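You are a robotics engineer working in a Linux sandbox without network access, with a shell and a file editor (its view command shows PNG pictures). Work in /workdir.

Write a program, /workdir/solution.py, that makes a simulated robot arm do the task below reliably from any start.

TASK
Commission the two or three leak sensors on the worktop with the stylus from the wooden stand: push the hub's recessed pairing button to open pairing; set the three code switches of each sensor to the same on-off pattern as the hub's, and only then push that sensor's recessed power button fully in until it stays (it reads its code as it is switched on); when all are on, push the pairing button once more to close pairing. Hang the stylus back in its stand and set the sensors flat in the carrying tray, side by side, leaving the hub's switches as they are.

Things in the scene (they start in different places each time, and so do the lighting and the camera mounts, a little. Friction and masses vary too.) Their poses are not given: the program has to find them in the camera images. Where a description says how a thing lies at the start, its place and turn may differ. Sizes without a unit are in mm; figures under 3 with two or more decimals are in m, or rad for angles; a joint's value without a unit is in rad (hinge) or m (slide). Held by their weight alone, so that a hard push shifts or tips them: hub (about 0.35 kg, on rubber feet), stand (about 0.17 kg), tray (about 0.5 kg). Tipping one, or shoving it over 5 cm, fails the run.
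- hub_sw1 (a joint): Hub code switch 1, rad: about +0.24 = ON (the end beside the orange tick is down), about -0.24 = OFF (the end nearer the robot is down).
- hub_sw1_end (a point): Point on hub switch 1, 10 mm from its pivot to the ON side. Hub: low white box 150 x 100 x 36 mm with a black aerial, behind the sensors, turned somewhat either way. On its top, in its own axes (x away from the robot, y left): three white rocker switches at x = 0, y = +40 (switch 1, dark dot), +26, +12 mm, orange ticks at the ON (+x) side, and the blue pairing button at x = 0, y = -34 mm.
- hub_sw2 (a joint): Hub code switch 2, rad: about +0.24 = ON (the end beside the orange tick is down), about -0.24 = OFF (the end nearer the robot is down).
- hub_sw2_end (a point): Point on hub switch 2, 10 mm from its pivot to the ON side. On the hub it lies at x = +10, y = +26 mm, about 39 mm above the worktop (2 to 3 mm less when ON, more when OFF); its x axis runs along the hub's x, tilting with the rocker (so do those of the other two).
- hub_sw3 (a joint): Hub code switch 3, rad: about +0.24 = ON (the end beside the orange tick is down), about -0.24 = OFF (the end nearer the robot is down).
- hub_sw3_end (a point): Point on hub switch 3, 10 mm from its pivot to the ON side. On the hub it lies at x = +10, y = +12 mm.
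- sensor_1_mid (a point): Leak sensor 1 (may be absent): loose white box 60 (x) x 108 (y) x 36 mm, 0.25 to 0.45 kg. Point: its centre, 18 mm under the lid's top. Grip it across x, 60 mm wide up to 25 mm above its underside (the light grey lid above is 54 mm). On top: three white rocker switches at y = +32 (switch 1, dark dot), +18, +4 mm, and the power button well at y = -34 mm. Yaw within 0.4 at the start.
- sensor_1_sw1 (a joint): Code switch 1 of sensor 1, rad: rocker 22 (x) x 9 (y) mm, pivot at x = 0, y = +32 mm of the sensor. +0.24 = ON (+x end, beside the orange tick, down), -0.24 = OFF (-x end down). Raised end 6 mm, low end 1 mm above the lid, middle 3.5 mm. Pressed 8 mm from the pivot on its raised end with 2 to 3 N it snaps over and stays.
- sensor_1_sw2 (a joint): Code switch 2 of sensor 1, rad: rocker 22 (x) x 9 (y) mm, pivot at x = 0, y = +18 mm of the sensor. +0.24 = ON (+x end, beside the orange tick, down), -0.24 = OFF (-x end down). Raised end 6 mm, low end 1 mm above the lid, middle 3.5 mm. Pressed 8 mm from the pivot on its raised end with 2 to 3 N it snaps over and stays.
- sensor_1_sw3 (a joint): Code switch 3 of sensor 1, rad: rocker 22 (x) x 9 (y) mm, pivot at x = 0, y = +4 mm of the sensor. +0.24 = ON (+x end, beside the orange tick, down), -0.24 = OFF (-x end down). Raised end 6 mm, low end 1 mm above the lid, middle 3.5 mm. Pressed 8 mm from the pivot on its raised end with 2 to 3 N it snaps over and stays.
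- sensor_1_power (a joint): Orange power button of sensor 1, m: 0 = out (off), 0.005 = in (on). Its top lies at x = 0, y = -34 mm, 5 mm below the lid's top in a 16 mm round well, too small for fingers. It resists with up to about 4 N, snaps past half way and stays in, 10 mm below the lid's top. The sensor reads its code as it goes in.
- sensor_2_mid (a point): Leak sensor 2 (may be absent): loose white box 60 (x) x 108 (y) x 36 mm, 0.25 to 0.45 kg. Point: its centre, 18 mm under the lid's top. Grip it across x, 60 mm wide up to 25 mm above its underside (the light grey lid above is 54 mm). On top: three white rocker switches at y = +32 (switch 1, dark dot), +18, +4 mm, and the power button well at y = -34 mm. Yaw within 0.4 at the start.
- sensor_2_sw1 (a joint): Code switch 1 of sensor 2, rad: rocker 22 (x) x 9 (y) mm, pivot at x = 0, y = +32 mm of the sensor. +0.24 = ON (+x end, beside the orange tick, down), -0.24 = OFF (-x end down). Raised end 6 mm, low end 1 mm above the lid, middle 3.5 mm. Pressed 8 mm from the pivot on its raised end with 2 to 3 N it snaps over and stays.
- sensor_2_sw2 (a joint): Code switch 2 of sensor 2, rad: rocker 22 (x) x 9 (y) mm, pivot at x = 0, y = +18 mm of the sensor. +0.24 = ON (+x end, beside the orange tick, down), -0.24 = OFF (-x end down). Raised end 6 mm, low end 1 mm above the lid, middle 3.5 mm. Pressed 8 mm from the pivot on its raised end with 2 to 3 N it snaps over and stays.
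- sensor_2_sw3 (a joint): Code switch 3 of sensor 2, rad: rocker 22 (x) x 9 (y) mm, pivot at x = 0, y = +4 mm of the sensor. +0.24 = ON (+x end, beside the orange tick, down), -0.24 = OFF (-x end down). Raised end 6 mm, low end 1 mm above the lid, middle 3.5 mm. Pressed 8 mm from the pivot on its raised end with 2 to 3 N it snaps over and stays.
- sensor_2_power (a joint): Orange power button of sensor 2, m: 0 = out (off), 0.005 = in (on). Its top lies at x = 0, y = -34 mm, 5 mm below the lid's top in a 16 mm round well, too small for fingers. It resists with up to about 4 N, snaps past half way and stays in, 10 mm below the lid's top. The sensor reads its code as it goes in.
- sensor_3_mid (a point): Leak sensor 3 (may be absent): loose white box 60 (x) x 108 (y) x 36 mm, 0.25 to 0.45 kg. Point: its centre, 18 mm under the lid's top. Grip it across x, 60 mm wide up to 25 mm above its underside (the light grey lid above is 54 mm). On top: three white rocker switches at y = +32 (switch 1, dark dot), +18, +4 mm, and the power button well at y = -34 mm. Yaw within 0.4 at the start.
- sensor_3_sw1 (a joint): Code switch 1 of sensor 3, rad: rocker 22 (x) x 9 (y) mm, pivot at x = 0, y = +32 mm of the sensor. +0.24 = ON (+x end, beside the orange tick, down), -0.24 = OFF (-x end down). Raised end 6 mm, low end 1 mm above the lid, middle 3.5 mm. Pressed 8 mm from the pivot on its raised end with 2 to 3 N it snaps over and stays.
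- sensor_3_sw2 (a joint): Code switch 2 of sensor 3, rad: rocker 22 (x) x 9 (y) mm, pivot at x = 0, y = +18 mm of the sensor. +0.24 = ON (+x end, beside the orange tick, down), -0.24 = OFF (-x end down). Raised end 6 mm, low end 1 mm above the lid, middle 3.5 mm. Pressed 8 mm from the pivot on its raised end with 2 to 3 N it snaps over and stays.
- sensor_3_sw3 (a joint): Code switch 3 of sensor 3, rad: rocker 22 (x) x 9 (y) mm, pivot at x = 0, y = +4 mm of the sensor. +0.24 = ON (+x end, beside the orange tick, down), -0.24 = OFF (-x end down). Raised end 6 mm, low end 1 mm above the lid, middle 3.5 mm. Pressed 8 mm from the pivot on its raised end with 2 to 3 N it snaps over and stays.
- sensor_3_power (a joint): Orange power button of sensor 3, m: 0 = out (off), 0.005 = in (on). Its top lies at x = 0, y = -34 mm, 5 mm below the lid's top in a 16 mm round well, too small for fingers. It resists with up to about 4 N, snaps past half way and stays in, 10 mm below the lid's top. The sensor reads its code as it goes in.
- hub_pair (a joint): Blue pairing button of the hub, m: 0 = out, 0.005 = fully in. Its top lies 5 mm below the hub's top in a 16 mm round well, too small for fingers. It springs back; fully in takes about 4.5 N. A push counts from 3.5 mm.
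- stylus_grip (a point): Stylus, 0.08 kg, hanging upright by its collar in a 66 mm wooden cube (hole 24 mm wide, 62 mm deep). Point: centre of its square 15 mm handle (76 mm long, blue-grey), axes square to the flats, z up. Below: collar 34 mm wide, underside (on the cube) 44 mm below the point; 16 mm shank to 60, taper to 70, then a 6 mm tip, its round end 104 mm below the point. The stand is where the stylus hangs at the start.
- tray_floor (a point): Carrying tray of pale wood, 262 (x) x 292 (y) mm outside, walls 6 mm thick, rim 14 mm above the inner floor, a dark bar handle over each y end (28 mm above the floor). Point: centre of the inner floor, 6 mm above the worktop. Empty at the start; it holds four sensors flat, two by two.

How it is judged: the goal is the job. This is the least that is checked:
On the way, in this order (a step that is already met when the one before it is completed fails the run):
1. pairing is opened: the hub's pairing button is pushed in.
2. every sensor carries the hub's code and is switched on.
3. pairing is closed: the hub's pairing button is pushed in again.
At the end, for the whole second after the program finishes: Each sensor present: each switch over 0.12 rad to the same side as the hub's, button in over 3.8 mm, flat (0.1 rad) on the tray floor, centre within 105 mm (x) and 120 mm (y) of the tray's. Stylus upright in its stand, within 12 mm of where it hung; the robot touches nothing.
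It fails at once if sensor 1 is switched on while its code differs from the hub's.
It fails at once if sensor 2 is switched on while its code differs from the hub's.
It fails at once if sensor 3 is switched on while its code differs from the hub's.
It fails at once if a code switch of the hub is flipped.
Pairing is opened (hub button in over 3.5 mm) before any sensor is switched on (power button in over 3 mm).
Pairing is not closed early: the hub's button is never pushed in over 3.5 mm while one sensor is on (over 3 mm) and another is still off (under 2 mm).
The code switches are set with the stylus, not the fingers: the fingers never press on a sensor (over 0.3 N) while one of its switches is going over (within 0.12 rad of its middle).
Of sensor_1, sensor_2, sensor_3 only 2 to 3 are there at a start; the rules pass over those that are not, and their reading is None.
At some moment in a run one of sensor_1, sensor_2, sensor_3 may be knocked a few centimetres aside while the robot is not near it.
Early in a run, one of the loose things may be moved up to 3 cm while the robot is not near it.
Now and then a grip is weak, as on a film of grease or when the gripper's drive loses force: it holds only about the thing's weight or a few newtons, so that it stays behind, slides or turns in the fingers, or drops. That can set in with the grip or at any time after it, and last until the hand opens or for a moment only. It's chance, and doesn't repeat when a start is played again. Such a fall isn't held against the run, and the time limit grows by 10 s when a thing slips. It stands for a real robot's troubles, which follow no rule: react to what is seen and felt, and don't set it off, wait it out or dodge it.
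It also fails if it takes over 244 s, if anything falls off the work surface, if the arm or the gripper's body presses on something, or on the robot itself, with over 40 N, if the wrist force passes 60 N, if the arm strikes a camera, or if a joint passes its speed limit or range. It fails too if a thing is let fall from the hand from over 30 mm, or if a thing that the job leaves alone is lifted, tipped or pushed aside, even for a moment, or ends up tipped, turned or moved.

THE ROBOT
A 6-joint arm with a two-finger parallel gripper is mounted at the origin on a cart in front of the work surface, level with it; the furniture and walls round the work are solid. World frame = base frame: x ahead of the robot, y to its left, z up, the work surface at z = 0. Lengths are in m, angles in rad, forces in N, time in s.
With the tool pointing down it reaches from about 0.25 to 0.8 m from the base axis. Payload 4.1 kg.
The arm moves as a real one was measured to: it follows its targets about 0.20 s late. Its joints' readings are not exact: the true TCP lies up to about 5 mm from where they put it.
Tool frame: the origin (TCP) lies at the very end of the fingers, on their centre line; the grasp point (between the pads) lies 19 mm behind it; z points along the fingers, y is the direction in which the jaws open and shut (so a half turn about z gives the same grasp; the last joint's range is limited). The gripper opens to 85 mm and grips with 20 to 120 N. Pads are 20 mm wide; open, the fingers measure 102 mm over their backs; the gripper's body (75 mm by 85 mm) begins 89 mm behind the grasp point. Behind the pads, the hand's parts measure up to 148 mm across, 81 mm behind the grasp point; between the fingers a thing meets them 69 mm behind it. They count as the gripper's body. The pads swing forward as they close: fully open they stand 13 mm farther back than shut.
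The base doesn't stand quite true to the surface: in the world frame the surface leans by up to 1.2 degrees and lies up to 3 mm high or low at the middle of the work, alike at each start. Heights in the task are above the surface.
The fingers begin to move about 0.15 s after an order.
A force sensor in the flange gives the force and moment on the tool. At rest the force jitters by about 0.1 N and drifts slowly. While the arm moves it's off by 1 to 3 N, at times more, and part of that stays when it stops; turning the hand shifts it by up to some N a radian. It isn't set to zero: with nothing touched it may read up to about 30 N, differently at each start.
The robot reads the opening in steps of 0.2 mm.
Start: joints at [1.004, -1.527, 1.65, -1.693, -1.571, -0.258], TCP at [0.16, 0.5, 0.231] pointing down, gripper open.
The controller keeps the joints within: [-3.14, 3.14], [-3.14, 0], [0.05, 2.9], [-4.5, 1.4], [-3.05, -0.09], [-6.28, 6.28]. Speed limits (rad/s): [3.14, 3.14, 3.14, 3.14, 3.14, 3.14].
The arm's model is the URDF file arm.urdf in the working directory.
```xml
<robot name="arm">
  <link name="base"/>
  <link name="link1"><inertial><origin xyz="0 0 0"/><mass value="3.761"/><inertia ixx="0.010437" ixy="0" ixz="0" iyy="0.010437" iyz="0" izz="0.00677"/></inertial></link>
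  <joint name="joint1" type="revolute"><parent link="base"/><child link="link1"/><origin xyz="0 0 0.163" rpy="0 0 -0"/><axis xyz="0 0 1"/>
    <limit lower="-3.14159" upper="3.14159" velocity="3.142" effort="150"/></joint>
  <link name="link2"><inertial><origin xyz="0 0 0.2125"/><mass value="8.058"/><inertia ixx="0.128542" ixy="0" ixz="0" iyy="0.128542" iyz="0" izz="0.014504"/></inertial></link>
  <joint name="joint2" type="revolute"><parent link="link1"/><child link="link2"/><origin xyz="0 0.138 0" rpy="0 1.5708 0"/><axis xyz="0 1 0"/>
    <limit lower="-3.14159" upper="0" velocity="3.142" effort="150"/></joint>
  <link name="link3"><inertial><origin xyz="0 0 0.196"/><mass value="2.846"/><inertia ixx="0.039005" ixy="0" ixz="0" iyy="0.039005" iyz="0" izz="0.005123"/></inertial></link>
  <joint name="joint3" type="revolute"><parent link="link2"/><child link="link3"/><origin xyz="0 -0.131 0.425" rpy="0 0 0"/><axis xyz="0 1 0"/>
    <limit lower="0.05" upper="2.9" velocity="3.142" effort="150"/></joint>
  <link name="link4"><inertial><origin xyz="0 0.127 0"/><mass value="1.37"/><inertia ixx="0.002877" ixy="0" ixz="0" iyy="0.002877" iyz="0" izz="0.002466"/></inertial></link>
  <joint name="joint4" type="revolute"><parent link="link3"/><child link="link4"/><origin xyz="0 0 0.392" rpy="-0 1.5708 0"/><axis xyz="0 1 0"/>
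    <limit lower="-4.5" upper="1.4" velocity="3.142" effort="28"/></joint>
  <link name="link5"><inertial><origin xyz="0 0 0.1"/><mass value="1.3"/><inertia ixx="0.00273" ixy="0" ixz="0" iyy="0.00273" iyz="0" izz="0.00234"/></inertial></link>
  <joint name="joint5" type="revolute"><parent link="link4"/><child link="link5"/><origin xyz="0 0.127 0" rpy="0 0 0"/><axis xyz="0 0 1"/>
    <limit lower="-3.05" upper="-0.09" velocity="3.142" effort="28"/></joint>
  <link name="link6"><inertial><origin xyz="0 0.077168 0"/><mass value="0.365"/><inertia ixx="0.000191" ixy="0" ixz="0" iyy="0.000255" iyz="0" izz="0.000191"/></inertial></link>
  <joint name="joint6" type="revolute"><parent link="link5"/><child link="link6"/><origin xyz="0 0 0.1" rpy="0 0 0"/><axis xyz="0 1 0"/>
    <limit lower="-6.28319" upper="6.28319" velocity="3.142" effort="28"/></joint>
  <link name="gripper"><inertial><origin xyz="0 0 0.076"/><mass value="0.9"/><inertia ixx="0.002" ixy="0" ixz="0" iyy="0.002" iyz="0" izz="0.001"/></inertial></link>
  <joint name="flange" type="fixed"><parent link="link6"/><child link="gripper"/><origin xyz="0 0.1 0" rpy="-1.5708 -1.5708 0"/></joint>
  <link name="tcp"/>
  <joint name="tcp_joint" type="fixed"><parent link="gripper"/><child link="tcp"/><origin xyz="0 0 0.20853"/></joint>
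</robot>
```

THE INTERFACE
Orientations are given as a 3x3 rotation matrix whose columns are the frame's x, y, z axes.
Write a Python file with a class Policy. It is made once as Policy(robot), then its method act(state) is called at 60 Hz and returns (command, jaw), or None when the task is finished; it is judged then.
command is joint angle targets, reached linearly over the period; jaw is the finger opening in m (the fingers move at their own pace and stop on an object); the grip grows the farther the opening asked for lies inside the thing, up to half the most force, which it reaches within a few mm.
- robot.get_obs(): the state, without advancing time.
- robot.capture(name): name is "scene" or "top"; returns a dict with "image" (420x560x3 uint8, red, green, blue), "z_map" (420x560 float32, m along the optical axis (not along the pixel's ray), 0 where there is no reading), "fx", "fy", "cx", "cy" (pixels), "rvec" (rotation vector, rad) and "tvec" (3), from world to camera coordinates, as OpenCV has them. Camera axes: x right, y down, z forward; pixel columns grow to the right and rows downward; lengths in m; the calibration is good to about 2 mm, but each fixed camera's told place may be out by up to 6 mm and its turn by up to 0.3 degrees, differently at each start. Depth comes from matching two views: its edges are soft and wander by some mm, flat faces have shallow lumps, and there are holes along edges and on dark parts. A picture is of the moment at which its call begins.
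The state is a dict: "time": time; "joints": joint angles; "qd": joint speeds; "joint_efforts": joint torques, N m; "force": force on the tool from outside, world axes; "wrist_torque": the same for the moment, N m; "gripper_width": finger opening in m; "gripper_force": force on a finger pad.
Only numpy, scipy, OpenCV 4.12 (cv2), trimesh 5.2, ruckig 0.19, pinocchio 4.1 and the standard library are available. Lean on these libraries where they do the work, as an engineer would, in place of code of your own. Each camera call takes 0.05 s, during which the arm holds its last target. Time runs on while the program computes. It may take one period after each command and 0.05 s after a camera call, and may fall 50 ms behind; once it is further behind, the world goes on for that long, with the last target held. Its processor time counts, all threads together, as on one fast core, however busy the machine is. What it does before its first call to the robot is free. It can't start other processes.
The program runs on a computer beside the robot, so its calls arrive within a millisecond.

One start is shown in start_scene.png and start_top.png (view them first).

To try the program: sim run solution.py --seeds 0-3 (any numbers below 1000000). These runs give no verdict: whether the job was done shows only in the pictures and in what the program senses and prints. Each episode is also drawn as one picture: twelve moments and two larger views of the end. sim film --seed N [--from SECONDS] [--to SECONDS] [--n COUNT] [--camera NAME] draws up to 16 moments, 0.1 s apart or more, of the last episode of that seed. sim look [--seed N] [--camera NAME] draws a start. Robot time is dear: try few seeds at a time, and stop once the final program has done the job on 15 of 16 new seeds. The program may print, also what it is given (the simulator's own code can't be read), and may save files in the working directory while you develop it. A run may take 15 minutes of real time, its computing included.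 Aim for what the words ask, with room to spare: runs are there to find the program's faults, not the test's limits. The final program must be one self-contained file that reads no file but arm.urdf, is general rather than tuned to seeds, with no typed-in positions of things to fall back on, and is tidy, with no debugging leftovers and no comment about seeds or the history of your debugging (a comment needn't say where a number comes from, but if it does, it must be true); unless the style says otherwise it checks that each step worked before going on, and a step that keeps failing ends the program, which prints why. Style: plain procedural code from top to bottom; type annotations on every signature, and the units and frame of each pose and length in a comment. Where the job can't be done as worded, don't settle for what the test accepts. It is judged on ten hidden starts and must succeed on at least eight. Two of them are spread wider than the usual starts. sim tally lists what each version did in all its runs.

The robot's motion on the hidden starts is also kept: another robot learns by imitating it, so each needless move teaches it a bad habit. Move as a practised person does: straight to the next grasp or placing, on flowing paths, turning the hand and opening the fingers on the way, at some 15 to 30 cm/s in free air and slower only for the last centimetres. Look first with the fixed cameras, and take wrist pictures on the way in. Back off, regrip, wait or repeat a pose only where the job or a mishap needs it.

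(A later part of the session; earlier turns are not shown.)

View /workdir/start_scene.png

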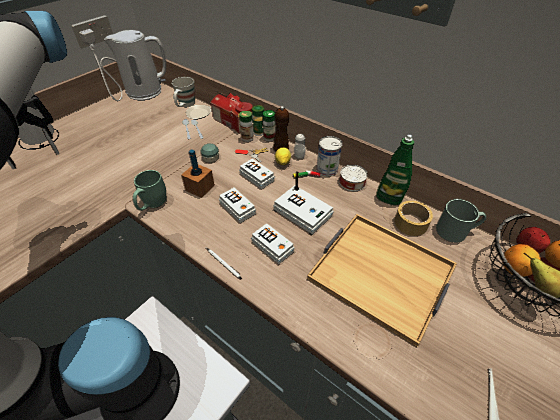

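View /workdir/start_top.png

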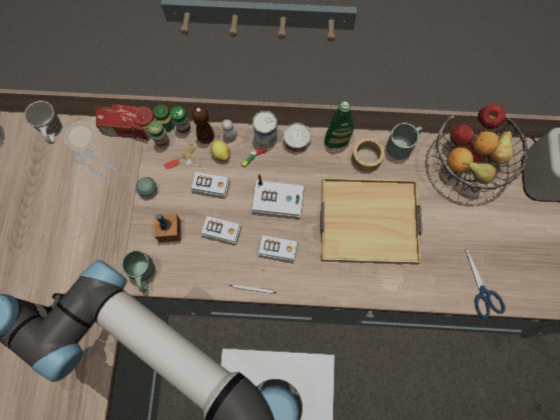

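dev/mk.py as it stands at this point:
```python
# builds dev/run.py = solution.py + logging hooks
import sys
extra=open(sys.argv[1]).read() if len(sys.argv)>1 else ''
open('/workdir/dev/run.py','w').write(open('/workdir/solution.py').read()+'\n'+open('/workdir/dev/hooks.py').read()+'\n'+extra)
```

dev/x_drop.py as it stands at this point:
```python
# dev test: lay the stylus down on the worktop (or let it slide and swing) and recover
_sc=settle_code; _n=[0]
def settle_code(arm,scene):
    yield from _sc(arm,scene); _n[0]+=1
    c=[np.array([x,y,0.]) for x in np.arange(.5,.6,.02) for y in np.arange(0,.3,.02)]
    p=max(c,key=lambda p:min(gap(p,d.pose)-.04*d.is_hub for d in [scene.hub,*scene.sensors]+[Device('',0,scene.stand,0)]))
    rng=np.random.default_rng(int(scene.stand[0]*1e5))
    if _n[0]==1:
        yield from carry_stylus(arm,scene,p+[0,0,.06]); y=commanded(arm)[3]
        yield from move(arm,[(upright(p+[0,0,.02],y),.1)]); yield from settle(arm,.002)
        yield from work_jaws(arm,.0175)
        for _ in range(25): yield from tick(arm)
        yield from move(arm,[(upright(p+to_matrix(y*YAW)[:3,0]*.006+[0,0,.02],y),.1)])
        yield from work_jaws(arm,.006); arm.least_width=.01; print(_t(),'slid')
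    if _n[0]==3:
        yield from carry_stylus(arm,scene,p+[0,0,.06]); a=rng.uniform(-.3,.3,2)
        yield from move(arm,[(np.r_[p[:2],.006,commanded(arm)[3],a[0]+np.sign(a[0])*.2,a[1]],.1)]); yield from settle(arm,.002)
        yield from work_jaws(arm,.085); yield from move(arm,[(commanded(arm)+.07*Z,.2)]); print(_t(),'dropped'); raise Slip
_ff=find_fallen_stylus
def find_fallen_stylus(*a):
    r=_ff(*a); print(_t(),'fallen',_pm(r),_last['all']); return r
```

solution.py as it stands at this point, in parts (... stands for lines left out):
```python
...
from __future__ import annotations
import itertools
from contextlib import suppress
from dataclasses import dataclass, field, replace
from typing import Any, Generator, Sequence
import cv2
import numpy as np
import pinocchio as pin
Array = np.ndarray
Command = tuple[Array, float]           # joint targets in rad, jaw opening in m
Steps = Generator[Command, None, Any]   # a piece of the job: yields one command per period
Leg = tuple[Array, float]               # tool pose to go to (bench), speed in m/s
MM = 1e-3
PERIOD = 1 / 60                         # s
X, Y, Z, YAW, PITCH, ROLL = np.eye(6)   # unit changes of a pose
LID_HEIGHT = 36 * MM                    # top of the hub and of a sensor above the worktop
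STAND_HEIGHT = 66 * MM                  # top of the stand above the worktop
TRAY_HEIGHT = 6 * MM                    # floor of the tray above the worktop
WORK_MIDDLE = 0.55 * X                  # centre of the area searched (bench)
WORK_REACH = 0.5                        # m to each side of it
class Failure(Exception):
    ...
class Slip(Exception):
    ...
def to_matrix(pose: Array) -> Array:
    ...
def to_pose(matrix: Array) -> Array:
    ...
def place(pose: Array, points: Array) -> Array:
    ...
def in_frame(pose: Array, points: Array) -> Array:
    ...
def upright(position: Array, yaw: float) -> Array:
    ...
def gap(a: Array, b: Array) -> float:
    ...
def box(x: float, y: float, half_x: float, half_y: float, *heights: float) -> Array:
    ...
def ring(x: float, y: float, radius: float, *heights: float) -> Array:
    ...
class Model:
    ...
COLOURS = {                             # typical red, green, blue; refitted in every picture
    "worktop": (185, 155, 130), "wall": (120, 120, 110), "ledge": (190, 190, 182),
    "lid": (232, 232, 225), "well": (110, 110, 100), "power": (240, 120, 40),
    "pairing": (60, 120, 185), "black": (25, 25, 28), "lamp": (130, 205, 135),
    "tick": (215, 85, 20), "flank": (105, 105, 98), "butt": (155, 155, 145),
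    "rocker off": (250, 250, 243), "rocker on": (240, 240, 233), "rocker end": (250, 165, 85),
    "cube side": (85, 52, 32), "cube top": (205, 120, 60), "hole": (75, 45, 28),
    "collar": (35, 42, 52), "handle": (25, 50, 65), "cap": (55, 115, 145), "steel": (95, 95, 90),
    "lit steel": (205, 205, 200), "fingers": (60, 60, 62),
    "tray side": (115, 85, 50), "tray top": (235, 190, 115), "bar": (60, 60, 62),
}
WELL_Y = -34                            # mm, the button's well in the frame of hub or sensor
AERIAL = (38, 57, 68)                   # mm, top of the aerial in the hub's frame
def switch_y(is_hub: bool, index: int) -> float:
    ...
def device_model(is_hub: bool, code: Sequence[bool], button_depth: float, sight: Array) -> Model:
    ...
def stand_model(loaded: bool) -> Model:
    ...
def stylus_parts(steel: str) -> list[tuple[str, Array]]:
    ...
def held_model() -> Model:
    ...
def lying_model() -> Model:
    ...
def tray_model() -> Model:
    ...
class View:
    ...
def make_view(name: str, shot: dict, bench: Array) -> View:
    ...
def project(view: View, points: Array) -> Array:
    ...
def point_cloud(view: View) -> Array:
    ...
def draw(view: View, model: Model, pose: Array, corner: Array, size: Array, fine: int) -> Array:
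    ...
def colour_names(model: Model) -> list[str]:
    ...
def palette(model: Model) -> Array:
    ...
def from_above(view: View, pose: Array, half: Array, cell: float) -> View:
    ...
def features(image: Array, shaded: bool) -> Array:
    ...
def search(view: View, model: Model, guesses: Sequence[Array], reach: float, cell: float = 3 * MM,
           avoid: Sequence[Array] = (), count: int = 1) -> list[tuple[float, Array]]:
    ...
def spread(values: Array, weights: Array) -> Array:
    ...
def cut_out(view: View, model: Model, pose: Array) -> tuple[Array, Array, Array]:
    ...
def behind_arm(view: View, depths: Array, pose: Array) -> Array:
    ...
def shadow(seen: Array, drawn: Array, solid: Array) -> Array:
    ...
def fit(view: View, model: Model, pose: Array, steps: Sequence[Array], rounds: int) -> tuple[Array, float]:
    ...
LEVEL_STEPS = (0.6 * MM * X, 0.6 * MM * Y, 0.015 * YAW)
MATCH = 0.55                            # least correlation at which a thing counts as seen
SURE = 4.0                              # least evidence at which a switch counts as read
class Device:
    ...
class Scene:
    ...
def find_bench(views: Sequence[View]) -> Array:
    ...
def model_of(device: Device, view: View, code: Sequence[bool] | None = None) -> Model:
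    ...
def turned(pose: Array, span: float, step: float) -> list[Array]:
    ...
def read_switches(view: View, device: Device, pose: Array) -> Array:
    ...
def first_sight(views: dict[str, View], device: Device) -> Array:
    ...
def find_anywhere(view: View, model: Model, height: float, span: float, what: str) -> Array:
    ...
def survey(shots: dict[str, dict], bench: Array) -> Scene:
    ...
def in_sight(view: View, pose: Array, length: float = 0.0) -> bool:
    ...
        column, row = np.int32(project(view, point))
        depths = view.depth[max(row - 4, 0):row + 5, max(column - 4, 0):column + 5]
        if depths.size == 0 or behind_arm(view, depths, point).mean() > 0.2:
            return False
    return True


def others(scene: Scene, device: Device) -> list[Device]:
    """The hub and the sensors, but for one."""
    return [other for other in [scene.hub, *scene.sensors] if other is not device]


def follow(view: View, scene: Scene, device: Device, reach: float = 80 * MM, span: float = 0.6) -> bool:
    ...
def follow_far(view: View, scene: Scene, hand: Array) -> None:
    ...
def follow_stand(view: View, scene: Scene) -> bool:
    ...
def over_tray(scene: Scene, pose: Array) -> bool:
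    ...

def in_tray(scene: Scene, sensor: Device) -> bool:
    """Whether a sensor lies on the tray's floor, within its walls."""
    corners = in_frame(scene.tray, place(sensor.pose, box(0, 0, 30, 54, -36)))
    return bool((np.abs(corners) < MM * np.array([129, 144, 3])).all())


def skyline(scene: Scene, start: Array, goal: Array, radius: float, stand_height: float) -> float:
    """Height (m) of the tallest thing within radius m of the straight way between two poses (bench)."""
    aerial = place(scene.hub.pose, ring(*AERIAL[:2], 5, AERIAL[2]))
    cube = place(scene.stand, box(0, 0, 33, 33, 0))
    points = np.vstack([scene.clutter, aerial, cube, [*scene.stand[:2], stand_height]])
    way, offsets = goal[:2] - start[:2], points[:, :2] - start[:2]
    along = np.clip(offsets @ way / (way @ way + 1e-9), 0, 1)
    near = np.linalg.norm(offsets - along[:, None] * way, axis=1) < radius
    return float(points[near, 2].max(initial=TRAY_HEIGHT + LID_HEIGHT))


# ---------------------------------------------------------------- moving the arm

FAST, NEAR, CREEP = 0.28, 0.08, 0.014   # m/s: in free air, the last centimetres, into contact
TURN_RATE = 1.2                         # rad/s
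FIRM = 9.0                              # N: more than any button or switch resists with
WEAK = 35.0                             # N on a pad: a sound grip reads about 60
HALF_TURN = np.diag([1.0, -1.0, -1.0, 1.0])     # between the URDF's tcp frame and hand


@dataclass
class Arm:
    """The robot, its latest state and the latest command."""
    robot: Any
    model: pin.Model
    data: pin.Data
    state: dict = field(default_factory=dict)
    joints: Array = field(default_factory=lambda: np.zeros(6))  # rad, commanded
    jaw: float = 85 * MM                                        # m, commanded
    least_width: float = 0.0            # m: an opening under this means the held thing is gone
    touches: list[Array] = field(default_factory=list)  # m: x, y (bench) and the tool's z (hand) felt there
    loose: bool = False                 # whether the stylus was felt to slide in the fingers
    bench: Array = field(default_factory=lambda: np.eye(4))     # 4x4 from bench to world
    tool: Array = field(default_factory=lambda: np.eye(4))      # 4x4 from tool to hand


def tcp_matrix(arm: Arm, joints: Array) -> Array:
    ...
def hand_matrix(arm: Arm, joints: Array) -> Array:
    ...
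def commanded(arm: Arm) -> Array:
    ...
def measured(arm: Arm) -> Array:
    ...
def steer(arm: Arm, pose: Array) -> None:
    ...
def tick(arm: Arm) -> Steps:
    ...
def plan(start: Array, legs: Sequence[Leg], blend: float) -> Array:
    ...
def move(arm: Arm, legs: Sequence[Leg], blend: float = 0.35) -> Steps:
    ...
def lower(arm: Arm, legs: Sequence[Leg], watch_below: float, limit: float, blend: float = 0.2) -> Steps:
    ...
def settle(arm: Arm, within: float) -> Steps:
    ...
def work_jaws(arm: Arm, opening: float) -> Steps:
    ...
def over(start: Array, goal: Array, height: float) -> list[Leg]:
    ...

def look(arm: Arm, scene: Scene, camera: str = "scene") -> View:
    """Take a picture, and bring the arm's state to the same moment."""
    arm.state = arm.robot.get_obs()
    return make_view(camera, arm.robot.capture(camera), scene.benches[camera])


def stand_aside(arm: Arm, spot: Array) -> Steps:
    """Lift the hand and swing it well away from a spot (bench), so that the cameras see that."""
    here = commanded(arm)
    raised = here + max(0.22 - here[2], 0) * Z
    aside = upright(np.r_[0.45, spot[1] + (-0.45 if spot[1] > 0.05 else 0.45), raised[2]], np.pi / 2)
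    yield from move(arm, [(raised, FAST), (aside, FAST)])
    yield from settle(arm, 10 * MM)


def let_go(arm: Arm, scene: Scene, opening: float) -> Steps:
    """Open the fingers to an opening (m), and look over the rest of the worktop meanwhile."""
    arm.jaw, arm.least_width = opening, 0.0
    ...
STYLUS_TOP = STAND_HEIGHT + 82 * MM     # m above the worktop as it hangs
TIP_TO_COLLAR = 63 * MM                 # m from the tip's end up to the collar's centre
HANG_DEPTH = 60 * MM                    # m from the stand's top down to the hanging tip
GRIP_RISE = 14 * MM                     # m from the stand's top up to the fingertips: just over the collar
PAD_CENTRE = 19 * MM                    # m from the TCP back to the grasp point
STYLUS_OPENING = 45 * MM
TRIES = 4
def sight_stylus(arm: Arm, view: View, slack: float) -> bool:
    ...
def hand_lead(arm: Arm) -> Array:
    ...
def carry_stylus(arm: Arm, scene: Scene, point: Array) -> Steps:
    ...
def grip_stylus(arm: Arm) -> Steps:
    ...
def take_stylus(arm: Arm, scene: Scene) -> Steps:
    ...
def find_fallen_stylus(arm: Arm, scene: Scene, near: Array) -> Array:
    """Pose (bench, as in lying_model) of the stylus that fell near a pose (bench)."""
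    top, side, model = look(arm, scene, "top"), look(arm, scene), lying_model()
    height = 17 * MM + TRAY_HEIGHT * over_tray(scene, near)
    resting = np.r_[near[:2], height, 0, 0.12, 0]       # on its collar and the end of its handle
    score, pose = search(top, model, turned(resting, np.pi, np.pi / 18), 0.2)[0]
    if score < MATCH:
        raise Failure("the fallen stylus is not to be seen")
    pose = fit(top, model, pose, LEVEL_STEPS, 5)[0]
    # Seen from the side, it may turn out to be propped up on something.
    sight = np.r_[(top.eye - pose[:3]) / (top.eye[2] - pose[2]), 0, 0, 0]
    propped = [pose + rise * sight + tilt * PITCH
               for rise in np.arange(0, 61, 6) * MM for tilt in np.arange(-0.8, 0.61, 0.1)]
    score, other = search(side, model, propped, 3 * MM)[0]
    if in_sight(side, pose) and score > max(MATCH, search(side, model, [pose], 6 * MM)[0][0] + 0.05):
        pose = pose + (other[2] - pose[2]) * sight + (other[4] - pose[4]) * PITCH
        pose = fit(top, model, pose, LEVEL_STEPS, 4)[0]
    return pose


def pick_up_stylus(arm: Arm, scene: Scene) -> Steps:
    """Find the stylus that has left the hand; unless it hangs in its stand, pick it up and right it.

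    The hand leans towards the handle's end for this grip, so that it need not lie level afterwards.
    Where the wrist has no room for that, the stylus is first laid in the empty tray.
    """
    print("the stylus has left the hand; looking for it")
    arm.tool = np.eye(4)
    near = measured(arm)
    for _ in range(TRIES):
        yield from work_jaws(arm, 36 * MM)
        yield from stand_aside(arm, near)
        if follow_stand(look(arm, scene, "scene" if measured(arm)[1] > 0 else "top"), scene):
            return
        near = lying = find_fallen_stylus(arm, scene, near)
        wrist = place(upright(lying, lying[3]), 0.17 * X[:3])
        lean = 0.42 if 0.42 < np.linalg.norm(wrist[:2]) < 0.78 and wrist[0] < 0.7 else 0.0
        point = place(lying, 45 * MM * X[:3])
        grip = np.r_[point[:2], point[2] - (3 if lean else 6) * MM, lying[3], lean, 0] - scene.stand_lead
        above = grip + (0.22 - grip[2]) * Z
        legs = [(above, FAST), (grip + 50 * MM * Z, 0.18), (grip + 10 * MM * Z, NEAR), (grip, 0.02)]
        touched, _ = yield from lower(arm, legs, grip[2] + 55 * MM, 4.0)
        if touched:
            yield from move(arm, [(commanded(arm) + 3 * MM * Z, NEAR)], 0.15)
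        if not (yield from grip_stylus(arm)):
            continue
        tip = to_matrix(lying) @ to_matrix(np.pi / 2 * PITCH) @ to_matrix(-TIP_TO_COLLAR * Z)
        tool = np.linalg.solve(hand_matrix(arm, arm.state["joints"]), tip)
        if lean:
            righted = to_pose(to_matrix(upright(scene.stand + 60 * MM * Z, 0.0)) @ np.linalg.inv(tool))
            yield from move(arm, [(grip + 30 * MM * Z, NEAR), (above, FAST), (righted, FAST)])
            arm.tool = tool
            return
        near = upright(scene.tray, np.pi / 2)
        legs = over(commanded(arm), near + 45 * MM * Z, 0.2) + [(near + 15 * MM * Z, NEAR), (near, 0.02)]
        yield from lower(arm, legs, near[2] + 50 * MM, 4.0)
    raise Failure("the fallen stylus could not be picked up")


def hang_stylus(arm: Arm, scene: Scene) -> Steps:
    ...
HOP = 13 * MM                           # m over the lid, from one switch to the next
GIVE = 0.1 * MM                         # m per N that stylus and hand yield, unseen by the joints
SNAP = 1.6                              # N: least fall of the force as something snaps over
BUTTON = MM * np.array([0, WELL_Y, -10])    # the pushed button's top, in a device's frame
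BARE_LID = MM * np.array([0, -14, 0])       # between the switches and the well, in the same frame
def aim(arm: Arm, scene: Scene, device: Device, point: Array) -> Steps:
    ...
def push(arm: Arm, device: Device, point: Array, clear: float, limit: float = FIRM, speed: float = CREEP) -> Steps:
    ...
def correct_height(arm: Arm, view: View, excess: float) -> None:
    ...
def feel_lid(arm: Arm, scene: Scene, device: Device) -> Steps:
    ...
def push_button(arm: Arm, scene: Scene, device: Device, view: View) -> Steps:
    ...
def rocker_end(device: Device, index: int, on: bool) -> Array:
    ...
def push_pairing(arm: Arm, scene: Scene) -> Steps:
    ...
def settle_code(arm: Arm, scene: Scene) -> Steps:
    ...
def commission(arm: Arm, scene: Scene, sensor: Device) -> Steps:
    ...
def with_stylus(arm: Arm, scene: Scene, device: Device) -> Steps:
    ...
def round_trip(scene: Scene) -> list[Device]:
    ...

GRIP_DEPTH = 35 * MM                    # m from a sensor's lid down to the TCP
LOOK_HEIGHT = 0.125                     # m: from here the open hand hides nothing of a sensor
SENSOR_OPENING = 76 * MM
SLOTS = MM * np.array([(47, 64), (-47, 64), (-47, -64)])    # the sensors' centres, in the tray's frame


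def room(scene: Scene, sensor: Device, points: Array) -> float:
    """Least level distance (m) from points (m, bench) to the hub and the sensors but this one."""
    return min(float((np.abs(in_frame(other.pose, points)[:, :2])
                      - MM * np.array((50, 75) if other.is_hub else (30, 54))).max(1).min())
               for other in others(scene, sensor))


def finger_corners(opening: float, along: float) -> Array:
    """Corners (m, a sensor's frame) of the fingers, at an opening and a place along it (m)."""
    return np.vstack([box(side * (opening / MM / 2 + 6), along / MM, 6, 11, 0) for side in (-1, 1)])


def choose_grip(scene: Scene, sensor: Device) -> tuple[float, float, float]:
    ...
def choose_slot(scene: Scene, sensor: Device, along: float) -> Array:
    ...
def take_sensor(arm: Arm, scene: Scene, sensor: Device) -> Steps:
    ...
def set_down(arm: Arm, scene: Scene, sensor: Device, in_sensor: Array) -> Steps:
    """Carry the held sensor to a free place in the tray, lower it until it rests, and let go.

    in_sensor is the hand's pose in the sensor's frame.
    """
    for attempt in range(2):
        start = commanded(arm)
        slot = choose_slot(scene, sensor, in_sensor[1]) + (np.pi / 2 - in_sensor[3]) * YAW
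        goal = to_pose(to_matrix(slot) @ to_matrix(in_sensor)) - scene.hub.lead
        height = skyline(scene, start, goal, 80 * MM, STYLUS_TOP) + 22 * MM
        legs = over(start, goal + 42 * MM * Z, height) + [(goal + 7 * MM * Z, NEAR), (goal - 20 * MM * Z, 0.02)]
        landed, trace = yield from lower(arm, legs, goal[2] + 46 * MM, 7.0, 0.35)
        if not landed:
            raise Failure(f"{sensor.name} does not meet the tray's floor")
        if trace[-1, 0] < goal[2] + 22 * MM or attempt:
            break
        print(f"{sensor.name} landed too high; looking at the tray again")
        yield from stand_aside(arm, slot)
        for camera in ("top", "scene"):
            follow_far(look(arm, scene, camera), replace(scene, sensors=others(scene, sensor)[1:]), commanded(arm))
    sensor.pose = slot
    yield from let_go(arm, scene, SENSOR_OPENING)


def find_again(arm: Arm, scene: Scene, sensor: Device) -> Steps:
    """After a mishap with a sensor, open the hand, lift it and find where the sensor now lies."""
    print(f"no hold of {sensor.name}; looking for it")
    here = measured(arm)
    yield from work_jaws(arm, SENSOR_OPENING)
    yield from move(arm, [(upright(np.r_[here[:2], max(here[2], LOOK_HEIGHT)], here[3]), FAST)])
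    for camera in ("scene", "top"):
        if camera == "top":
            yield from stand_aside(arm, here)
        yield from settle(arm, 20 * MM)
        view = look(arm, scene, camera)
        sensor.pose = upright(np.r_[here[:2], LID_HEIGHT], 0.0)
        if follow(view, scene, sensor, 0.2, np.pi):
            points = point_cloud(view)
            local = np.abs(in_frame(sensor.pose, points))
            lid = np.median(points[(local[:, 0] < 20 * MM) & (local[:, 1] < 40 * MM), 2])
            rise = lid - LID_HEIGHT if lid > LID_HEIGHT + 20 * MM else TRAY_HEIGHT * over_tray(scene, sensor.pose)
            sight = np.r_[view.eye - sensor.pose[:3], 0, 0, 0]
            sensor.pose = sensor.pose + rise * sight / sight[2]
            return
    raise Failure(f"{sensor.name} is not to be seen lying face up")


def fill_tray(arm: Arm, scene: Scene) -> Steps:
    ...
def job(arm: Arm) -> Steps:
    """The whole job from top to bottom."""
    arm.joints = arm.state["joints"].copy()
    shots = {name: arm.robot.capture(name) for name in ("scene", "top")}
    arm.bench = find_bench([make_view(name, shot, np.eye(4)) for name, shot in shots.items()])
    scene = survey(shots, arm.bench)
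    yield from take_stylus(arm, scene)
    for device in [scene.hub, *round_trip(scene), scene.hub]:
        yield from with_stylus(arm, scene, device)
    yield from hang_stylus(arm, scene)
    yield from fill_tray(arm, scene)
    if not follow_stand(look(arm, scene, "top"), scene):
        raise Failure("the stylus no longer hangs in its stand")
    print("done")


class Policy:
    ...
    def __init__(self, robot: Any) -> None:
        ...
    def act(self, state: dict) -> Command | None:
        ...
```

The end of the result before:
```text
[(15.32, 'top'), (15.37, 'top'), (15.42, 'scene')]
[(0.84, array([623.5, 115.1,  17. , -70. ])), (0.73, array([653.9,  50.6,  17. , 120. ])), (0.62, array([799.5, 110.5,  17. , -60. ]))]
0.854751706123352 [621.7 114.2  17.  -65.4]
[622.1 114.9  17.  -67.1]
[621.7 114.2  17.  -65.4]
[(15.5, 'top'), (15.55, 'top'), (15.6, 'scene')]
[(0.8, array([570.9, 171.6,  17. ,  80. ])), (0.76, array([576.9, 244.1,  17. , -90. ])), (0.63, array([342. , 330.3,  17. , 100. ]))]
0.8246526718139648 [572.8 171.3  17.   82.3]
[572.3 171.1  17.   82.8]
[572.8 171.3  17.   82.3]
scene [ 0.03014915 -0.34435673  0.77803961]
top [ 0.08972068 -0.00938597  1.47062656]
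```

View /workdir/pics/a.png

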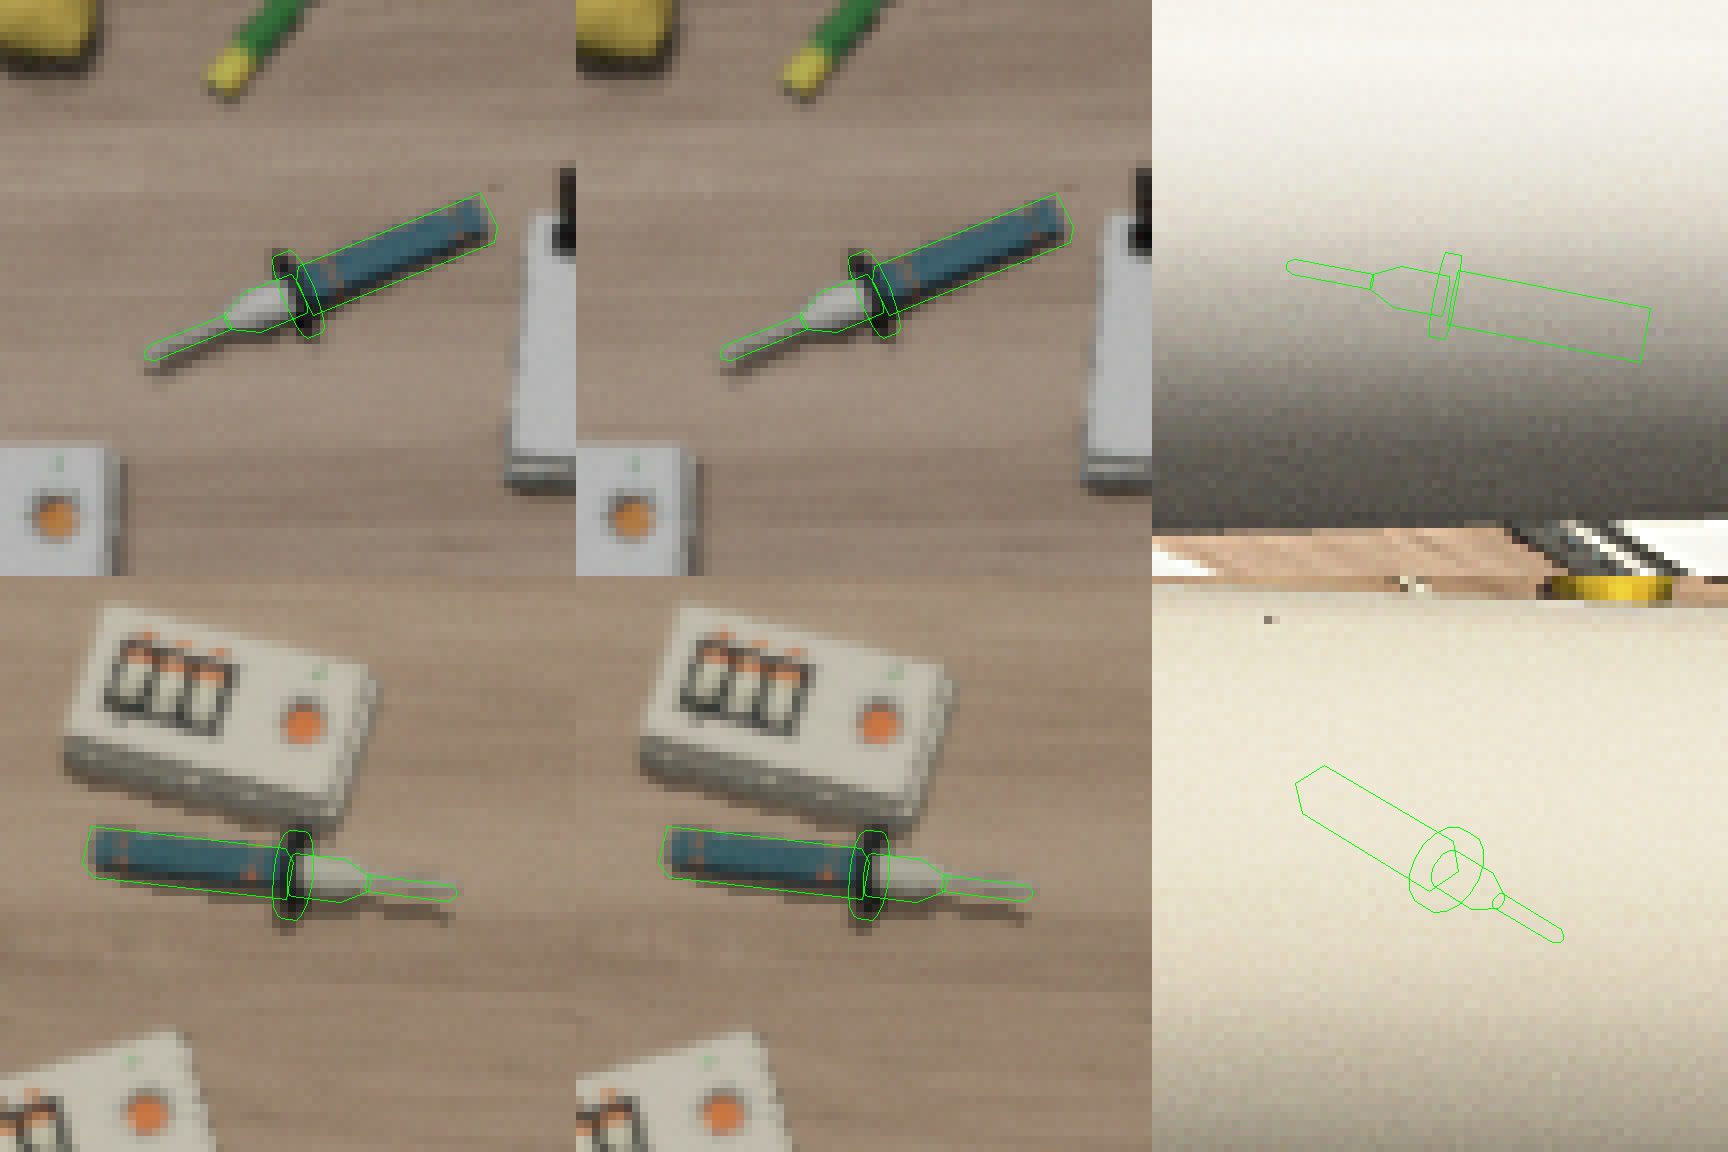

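```bash
cd /workdir && python - <<'E'
s=open('solution.py').read()
def rep(a,b,n=1):
    global s
    assert s.count(a)==n,(a,s.count(a))
    s=s.replace(a,b)
rep('''def stand_aside(arm: Arm, spot: Array) -> Steps:
    """Lift the hand and swing it well away from a spot (bench), so that the cameras see that."""
    here = commanded(arm)
    raised = here + max(0.22 - here[2], 0) * Z
    aside = upright(np.r_[0.45, spot[1] + (-0.45 if spot[1] > 0.05 else 0.45), raised[2]], np.pi / 2)
    yield from move(arm, [(raised, FAST), (aside, FAST)])
''','''def stand_aside(arm: Arm) -> Steps:
    """Take the hand back to where it began, so that both cameras see the whole worktop."""
    yield from move(arm, over(commanded(arm), arm.rest, arm.rest[2]))
''')
rep('''    tool: Array = field(default_factory=lambda: np.eye(4))      # 4x4 from tool to hand
''','''    tool: Array = field(default_factory=lambda: np.eye(4))      # 4x4 from tool to hand
    rest: Array = field(default_factory=lambda: np.zeros(6))    # the hand's pose at the start (bench)
''')
rep('''    scene = survey(shots, arm.bench)
''','''    arm.rest = commanded(arm)
    scene = survey(shots, arm.bench)
''')
rep('stand_aside(arm, slot)','stand_aside(arm)')
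rep('stand_aside(arm, here)','stand_aside(arm)')
rep('''        yield from work_jaws(arm, 36 * MM)
        yield from stand_aside(arm, near)
        if follow_stand(look(arm, scene, "scene" if measured(arm)[1] > 0 else "top"), scene):
            return
        near = lying = find_fallen_stylus(arm, scene, near)
''','''        yield from work_jaws(arm, 32 * MM)
        yield from stand_aside(arm)
        view = look(arm, scene)
        follow_far(view, scene, arm.rest)
        if follow_stand(view, scene):
            return
        near = lying = find_fallen_stylus(arm, scene, near)
''')
rep('''        point = place(lying, 45 * MM * X[:3])
''','''        along = max((45, 25, 65), key=lambda x: min(room(scene, None, place(lying, box(x, 0, 12, 27, 0))), 0))
        point = place(lying, along * MM * X[:3])
''')
rep('''        legs = [(above, FAST), (grip + 50 * MM * Z, 0.18), (grip + 10 * MM * Z, NEAR), (grip, 0.02)]
        touched, _ = yield from lower(arm, legs, grip[2] + 55 * MM, 4.0)
''','''        legs = [(above, FAST), (grip + 65 * MM * Z, 0.18), (grip + 10 * MM * Z, 0.04), (grip, 0.02)]
        touched, _ = yield from lower(arm, legs, grip[2] + 55 * MM, 4.0)
''')
rep('''    pose = fit(top, model, pose, LEVEL_STEPS, 5)[0]
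''','''    pose = search(top, model, turned(pose, 0.2, 0.04), 8 * MM, 2 * MM)[0][1]
    pose = fit(top, model, pose, LEVEL_STEPS, 5)[0]
''')
rep('def others(scene: Scene, device: Device) ->','def others(scene: Scene, device: Device | None) ->')
a=s.index('def room('); b=s.index('def finger_corners')
room=s[a:b]; s=s[:a]+s[b:]
room=room.replace('sensor: Device, points','sensor: Device | None, points')
rep('def skyline(',room+'def skyline(')
open('solution.py','w').write(s)
E
sed -i 's/yield from work_jaws(arm,.006); arm.least_width=.01/yield from work_jaws(arm,.001); arm.least_width=.005/' dev/x_drop.py
python dev/mk.py dev/x_drop.py && sim run dev/run.py --seeds 7,12 2>&1 | cut -c1-200
```

```text
seed 7: stopped at 106.72 s: the program stopped with an error, or used up its computing time (106.72 s, 1.75 s of it while the program computed)
  peaks (forces smoothed over 0.04 s; joint_speed as a share of its limit): {'wrist_N': 23.68, 'joint_speed': 0.71}
  printed:
    Traceback (most recent call last):
      File "/workdir/dev/run.py", line 1322, in act
        k='%05d'%int(abs(LOG['shots']['top']['rvec'][0])*1e6%1e5); _pk.dump(LOG,open(f'/workdir/data/r{k}.pkl','wb')); print('log',k)
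                                                                   ~~~~~~~~^^^^^^^^^^^^^^^^^^^^^^^^^^^^^^^^^^^^^^^^^^
    OSError: [Errno 27] File too large
    cam half diff [-3.3 -0.9] stand [466.8 373.8  66.   18.5] [1.3 0.2] tray [ 478. -332.    6.   -0.]
    the hub [587.1 -40.4  36.   -5. ] [ -9.8  10.2 -10.9]
    sensor 1 [531.2 235.3  36.   -1.4] [ 11.7 -10.9 -14.5]
    sensor 2 [419.  115.5  36.    7.3] [ 12.6 -12.6  13.5]
    2.5 stand True [0.53, 0.85] [-0.4 -0.4  3.1]
    4.8 stylus True [0.89] tool [  1.1  -4.1 -74.3] d [ 1.3 -3.  -0. ] pitch -0.2
    7.2 stylus True [0.8] tool [ -0.1  -1.6 -74.3] d [-1.2  2.6  0. ] pitch -0.2
    8.8 push the hub [  0. -34. -10.] excess -1.5 drop 1.0
    10.2 stylus True [0.88] tool [ -0.5  -1.9 -73.4] d [-0.2 -1.7 -0. ] pitch 0.2
    12.3 slid
    the stylus has slipped; taking it afresh
    the stylus has left the hand; looking for it
    15.6 stand False [0.92, 0.35] [ 0.1  0.  -2.7]
    15.7 fallen [660.8 188.9  17.  112.4   6.9   0. ] [0.83, 0.84, 0.81, 0.81]
    20.8 lower False z 10.5 F 0.9 w 32.1
    24.9 stylus False [0.9, 0.85] tool [-96.6  -4.  -32.7] d [ 6.9  0.  -3.5] pitch -1.4
    25.3 stylus True [0.9] tool [-96.6  -3.9 -32.6] d [-0.   0.2  0.1] pitch -0.3
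    25.3 stand False [0.85, 0.41] [ 0.1  0.2 -0.6]
    26.7 lower True z 10.4 F 5.3 w 9.6
    29.2 stand True [0.53, 0.83] [ 0.2 -0.5 -0.2]
    31.5 stylus True [0.88] tool [  4.8  -4.2 -74.4] d [ 3.7 -0.3 -0. ] pitch 0.1
    31.5 follow sensor 1 True [0.1, 0.87] [-36.  -17.3  -0.1]
    32.6 stylus True [0.83] tool [  4.   -3.6 -74.4] d [-0.8  0.6  0. ] pitch 0.1
    33.7 push sensor 1 [-7.5 32.   1.7] excess -0.5 drop 3.2
    34.8 push sensor 1 [ 7.5 18.   1.7] excess 0.2 drop 3.1
    35.6 stylus True [0.77] tool [  3.5  -2.9 -74.1] d [-0.4  0.6  0. ] pitch -0.1
    35.6 read sensor 1 [-13.    8.6 -10.8]
    37.2 push sensor 1 [  0. -34. -10.] excess -0.3 drop 7.3
    38.2 stylus True [0.87] tool [  3.   -2.3 -73.9] d [-0.3  0.3  0. ] pitch -0.3
    40.6 dropped
    the stylus has slipped; taking it afresh
    the stylus has left the hand; looking for it
    43.9 stand False [0.93, 0.34] [-0.2  0.5  0.4]
    44.0 fallen [622.1  88.5  17.  -59.6   6.9   0. ] [0.75, 0.76, 0.69, 0.68]
    49.5 lower False z 9.8 F 0.3 w 32.1
    54.8 lower True z 11.7 F 4.7 w 9.6
    59.4 stand False [0.93, 0.34] [ 0.1  0.1 -0.2]
    59.6 fallen [ 477.7 -363.7   23.    89.9    6.9    0. ] [0.92, 0.91, 0.86, 0.86]
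    65.8 lower False z 16.6 F 0.2 w 32.1
    70.8 stylus False [0.88, 0.85] tool [-89.3  -2.3 -33.2] d [ 9.4  0.  -6.2] pitch -0.9
    71.3 stylus True [0.9] tool [-89.4  -2.1 -33.2] d [-0.   0.2  0.1] pitch -0.0
    71.3 stand False [0.86, 0.42] [0.1 0.1 0.2]
    72.7 lower True z 9.6 F 3.8 w 9.1
    75.3 stand True [0.54, 0.83] [-0.1 -0.6 -0.1]
    77.6 stylus True [0.87] tool [  8.8  -4.6 -74.4] d [ 4.1 -0.6 -0. ] pitch 0.0
    79.1 stylus True [0.76] tool [  7.9  -2.9 -74.4] d [-0.9  1.7  0. ] pitch 0.6
    80.2 push sensor 2 [-7.5 32.   1.7] excess -1.1 drop 3.0
    81.4 push sensor 2 [ 7.5 18.   1.7] excess -0.3 drop 2.6
    82.6 push sensor 2 [-7.5  4.   1.7] excess -0.0 drop 3.2
    83.3 stylus True [0.67] tool [  7.   -2.  -73.4] d [-0.5  0.2  0. ] pitch 0.4
    83.3 read sensor 2 [-11.3   9.7 -11.6]
    84.8 push sensor 2 [  0. -34. -10.] excess -0.3 drop 7.7
    86.3 stylus True [0.78] tool [  6.7  -0.6 -72.9] d [-0.2  1.2  0. ] pitch -0.9
    87.8 push the hub [  0. -34. -10.] excess 0.1 drop 0.9
    90.3 stylus True [0.89] tool [  8.3  -4.2 -74.3] d [ 1.7 -3.5 -0. ] pitch -0.1
    90.3 stand False [0.8, 0.45] [ 0.  0. -0.]
    91.8 lower True z 6.0 F 10.5 w 15.7
    94.9 lower False z 4.2 F 0.2 w 76.0
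    98.5 lower True z 5.9 F 14.0 w 56.1
    102.0 lower False z 4.2 F 0.1 w 76.0
    102.1 follow sensor 1 True [0.83] [-0.5 -3.4  0.1]
    105.3 lower True z 6.3 F 15.7 w 56.1
    106.5 follow sensor 2 True [0.58, 0.58] [-0.3  0.3  0.6]
    106.6 stand True [0.44, 0.83] [-2.5  0.3  0.9]
    done
seed 12: ran (86.74 s, 2.49 s of it while the program computed)
  peaks (forces smoothed over 0.04 s; joint_speed as a share of its limit): {'wrist_N': 18.25, 'joint_speed': 0.55}
  printed:
    cam half diff [-0.7 -2.8] stand [434.3 403.3  66.    4.9] [-0.2 -0.1] tray [ 501.9 -317.2    6.     4.8]
    the hub [557.8 -29.4  36.   -4.9] [ 9.3  9.5 11.2]
    sensor 1 [518.6 174.4  36.  -18.8] [-14.5 -14.3  13.1]
    sensor 2 [582.9 310.2  36.    5.9] [-15.9 -17.  -12.1]
    2.4 stand True [0.42, 0.83] [-0.1 -0.1 -0.1]
    4.7 stylus True [0.92] tool [ -0.3  -3.4 -74.3] d [-0.1 -3.8 -0. ] pitch -0.1
    7.1 stylus True [0.75] tool [ -1.5  -3.2 -74.3] d [-1.3  0.2  0. ] pitch 0.7
    8.8 push the hub [  0. -34. -10.] excess -2.6 drop 0.7
    10.6 stylus True [0.91] tool [ -1.4  -2.3 -72.6] d [ 0.9 -1.  -0. ] pitch 0.1
    12.7 slid
    the stylus has slipped; taking it afresh
    the stylus has left the hand; looking for it
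    16.0 follow sensor 2 True [-0.07, 0.8] [56.5  7.6 -0.1]
    16.0 stand False [0.85, 0.37] [-0.2 -0.7  0.3]
    16.2 fallen [579.6  75.7  17.  -99.3 -16.    0. ] [0.79, 0.81, 0.65, 0.56]
    20.7 lower True z 59.4 F 4.8 w 32.1
    25.1 stand False [0.85, 0.37] [ 0.  -0.  -0.1]
    25.2 fallen [578.5  75.4  23.  -99.4 -16.    0. ] [0.81, 0.82, 0.63, 0.54]
    30.4 lower True z 35.6 F 5.4 w 32.1
    34.2 stylus True [0.87] tool [-63.1   5.  -66.2] d [ 1.1  1.7 -1.3] pitch -1.2
    34.2 stand False [0.8, 0.47] [-0.  -0.   0.1]
    35.9 lower True z 4.9 F 4.0 w 10.0
    38.2 stand True [0.4, 0.81] [0.  0.  0.4]
    40.5 stylus True [0.91] tool [ -0.9  -3.4 -74.4] d [-0.5 -0.2 -0. ] pitch 0.7
    42.0 stylus True [0.88] tool [ -1.8  -3.1 -74.4] d [-0.8  0.2  0. ] pitch 1.0
    43.1 push sensor 1 [ 7.5 32.   1.7] excess -1.3 drop 3.1
    44.2 push sensor 1 [ 7.5 18.   1.7] excess -0.5 drop 2.8
    45.0 stylus True [0.82] tool [ -1.6  -3.8 -73.2] d [ 0.9 -1.6 -0. ] pitch 0.4
    45.0 read sensor 1 [6.5 5.2 5.8]
    46.6 push sensor 1 [  0. -34. -10.] excess -0.2 drop 7.1
    47.8 stylus True [0.88] tool [ -1.4  -3.6 -73.7] d [ 0.3  0.1 -0. ] pitch 0.7
    50.1 dropped
    the stylus has slipped; taking it afresh
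    the stylus has left the hand; looking for it
    52.9 stand False [0.85, 0.37] [-0.1 -0.1 -0.5]
    53.0 fallen [582.7 320.4  17.  -74.2   6.9   0. ] [0.82, 0.82, 0.81, 0.81]
    57.8 lower True z 25.2 F 4.7 w 32.1
    61.9 stand False [0.85, 0.37] [-0.1 -0.2  0.1]
    62.0 fallen [582.6 320.3  17.  -74.1   6.9   0. ] [0.81, 0.82, 0.81, 0.81]
    66.7 lower True z 24.6 F 8.8 w 32.1
    70.8 stand False [0.85, 0.37] [ 0.1  0.2 -0.1]
    70.9 fallen [582.6 320.4  17.  -74.1   6.9   0. ] [0.81, 0.83, 0.81, 0.81]
    75.7 lower True z 24.6 F 6.9 w 32.1
    79.8 stand False [0.85, 0.37] [-0.1 -0.2 -0.1]
    79.9 fallen [582.5 320.3  17.  -74.2   6.9   0. ] [0.81, 0.82, 0.81, 0.81]
    84.7 lower True z 24.6 F 7.7 w 32.1
    stopped: the fallen stylus could not be picked up
    log 42436
seed 7 drawn, picture: /workdir/pics/film_30_7.png
seed 12 drawn, picture: /workdir/pics/film_30_12.png
2 run
```

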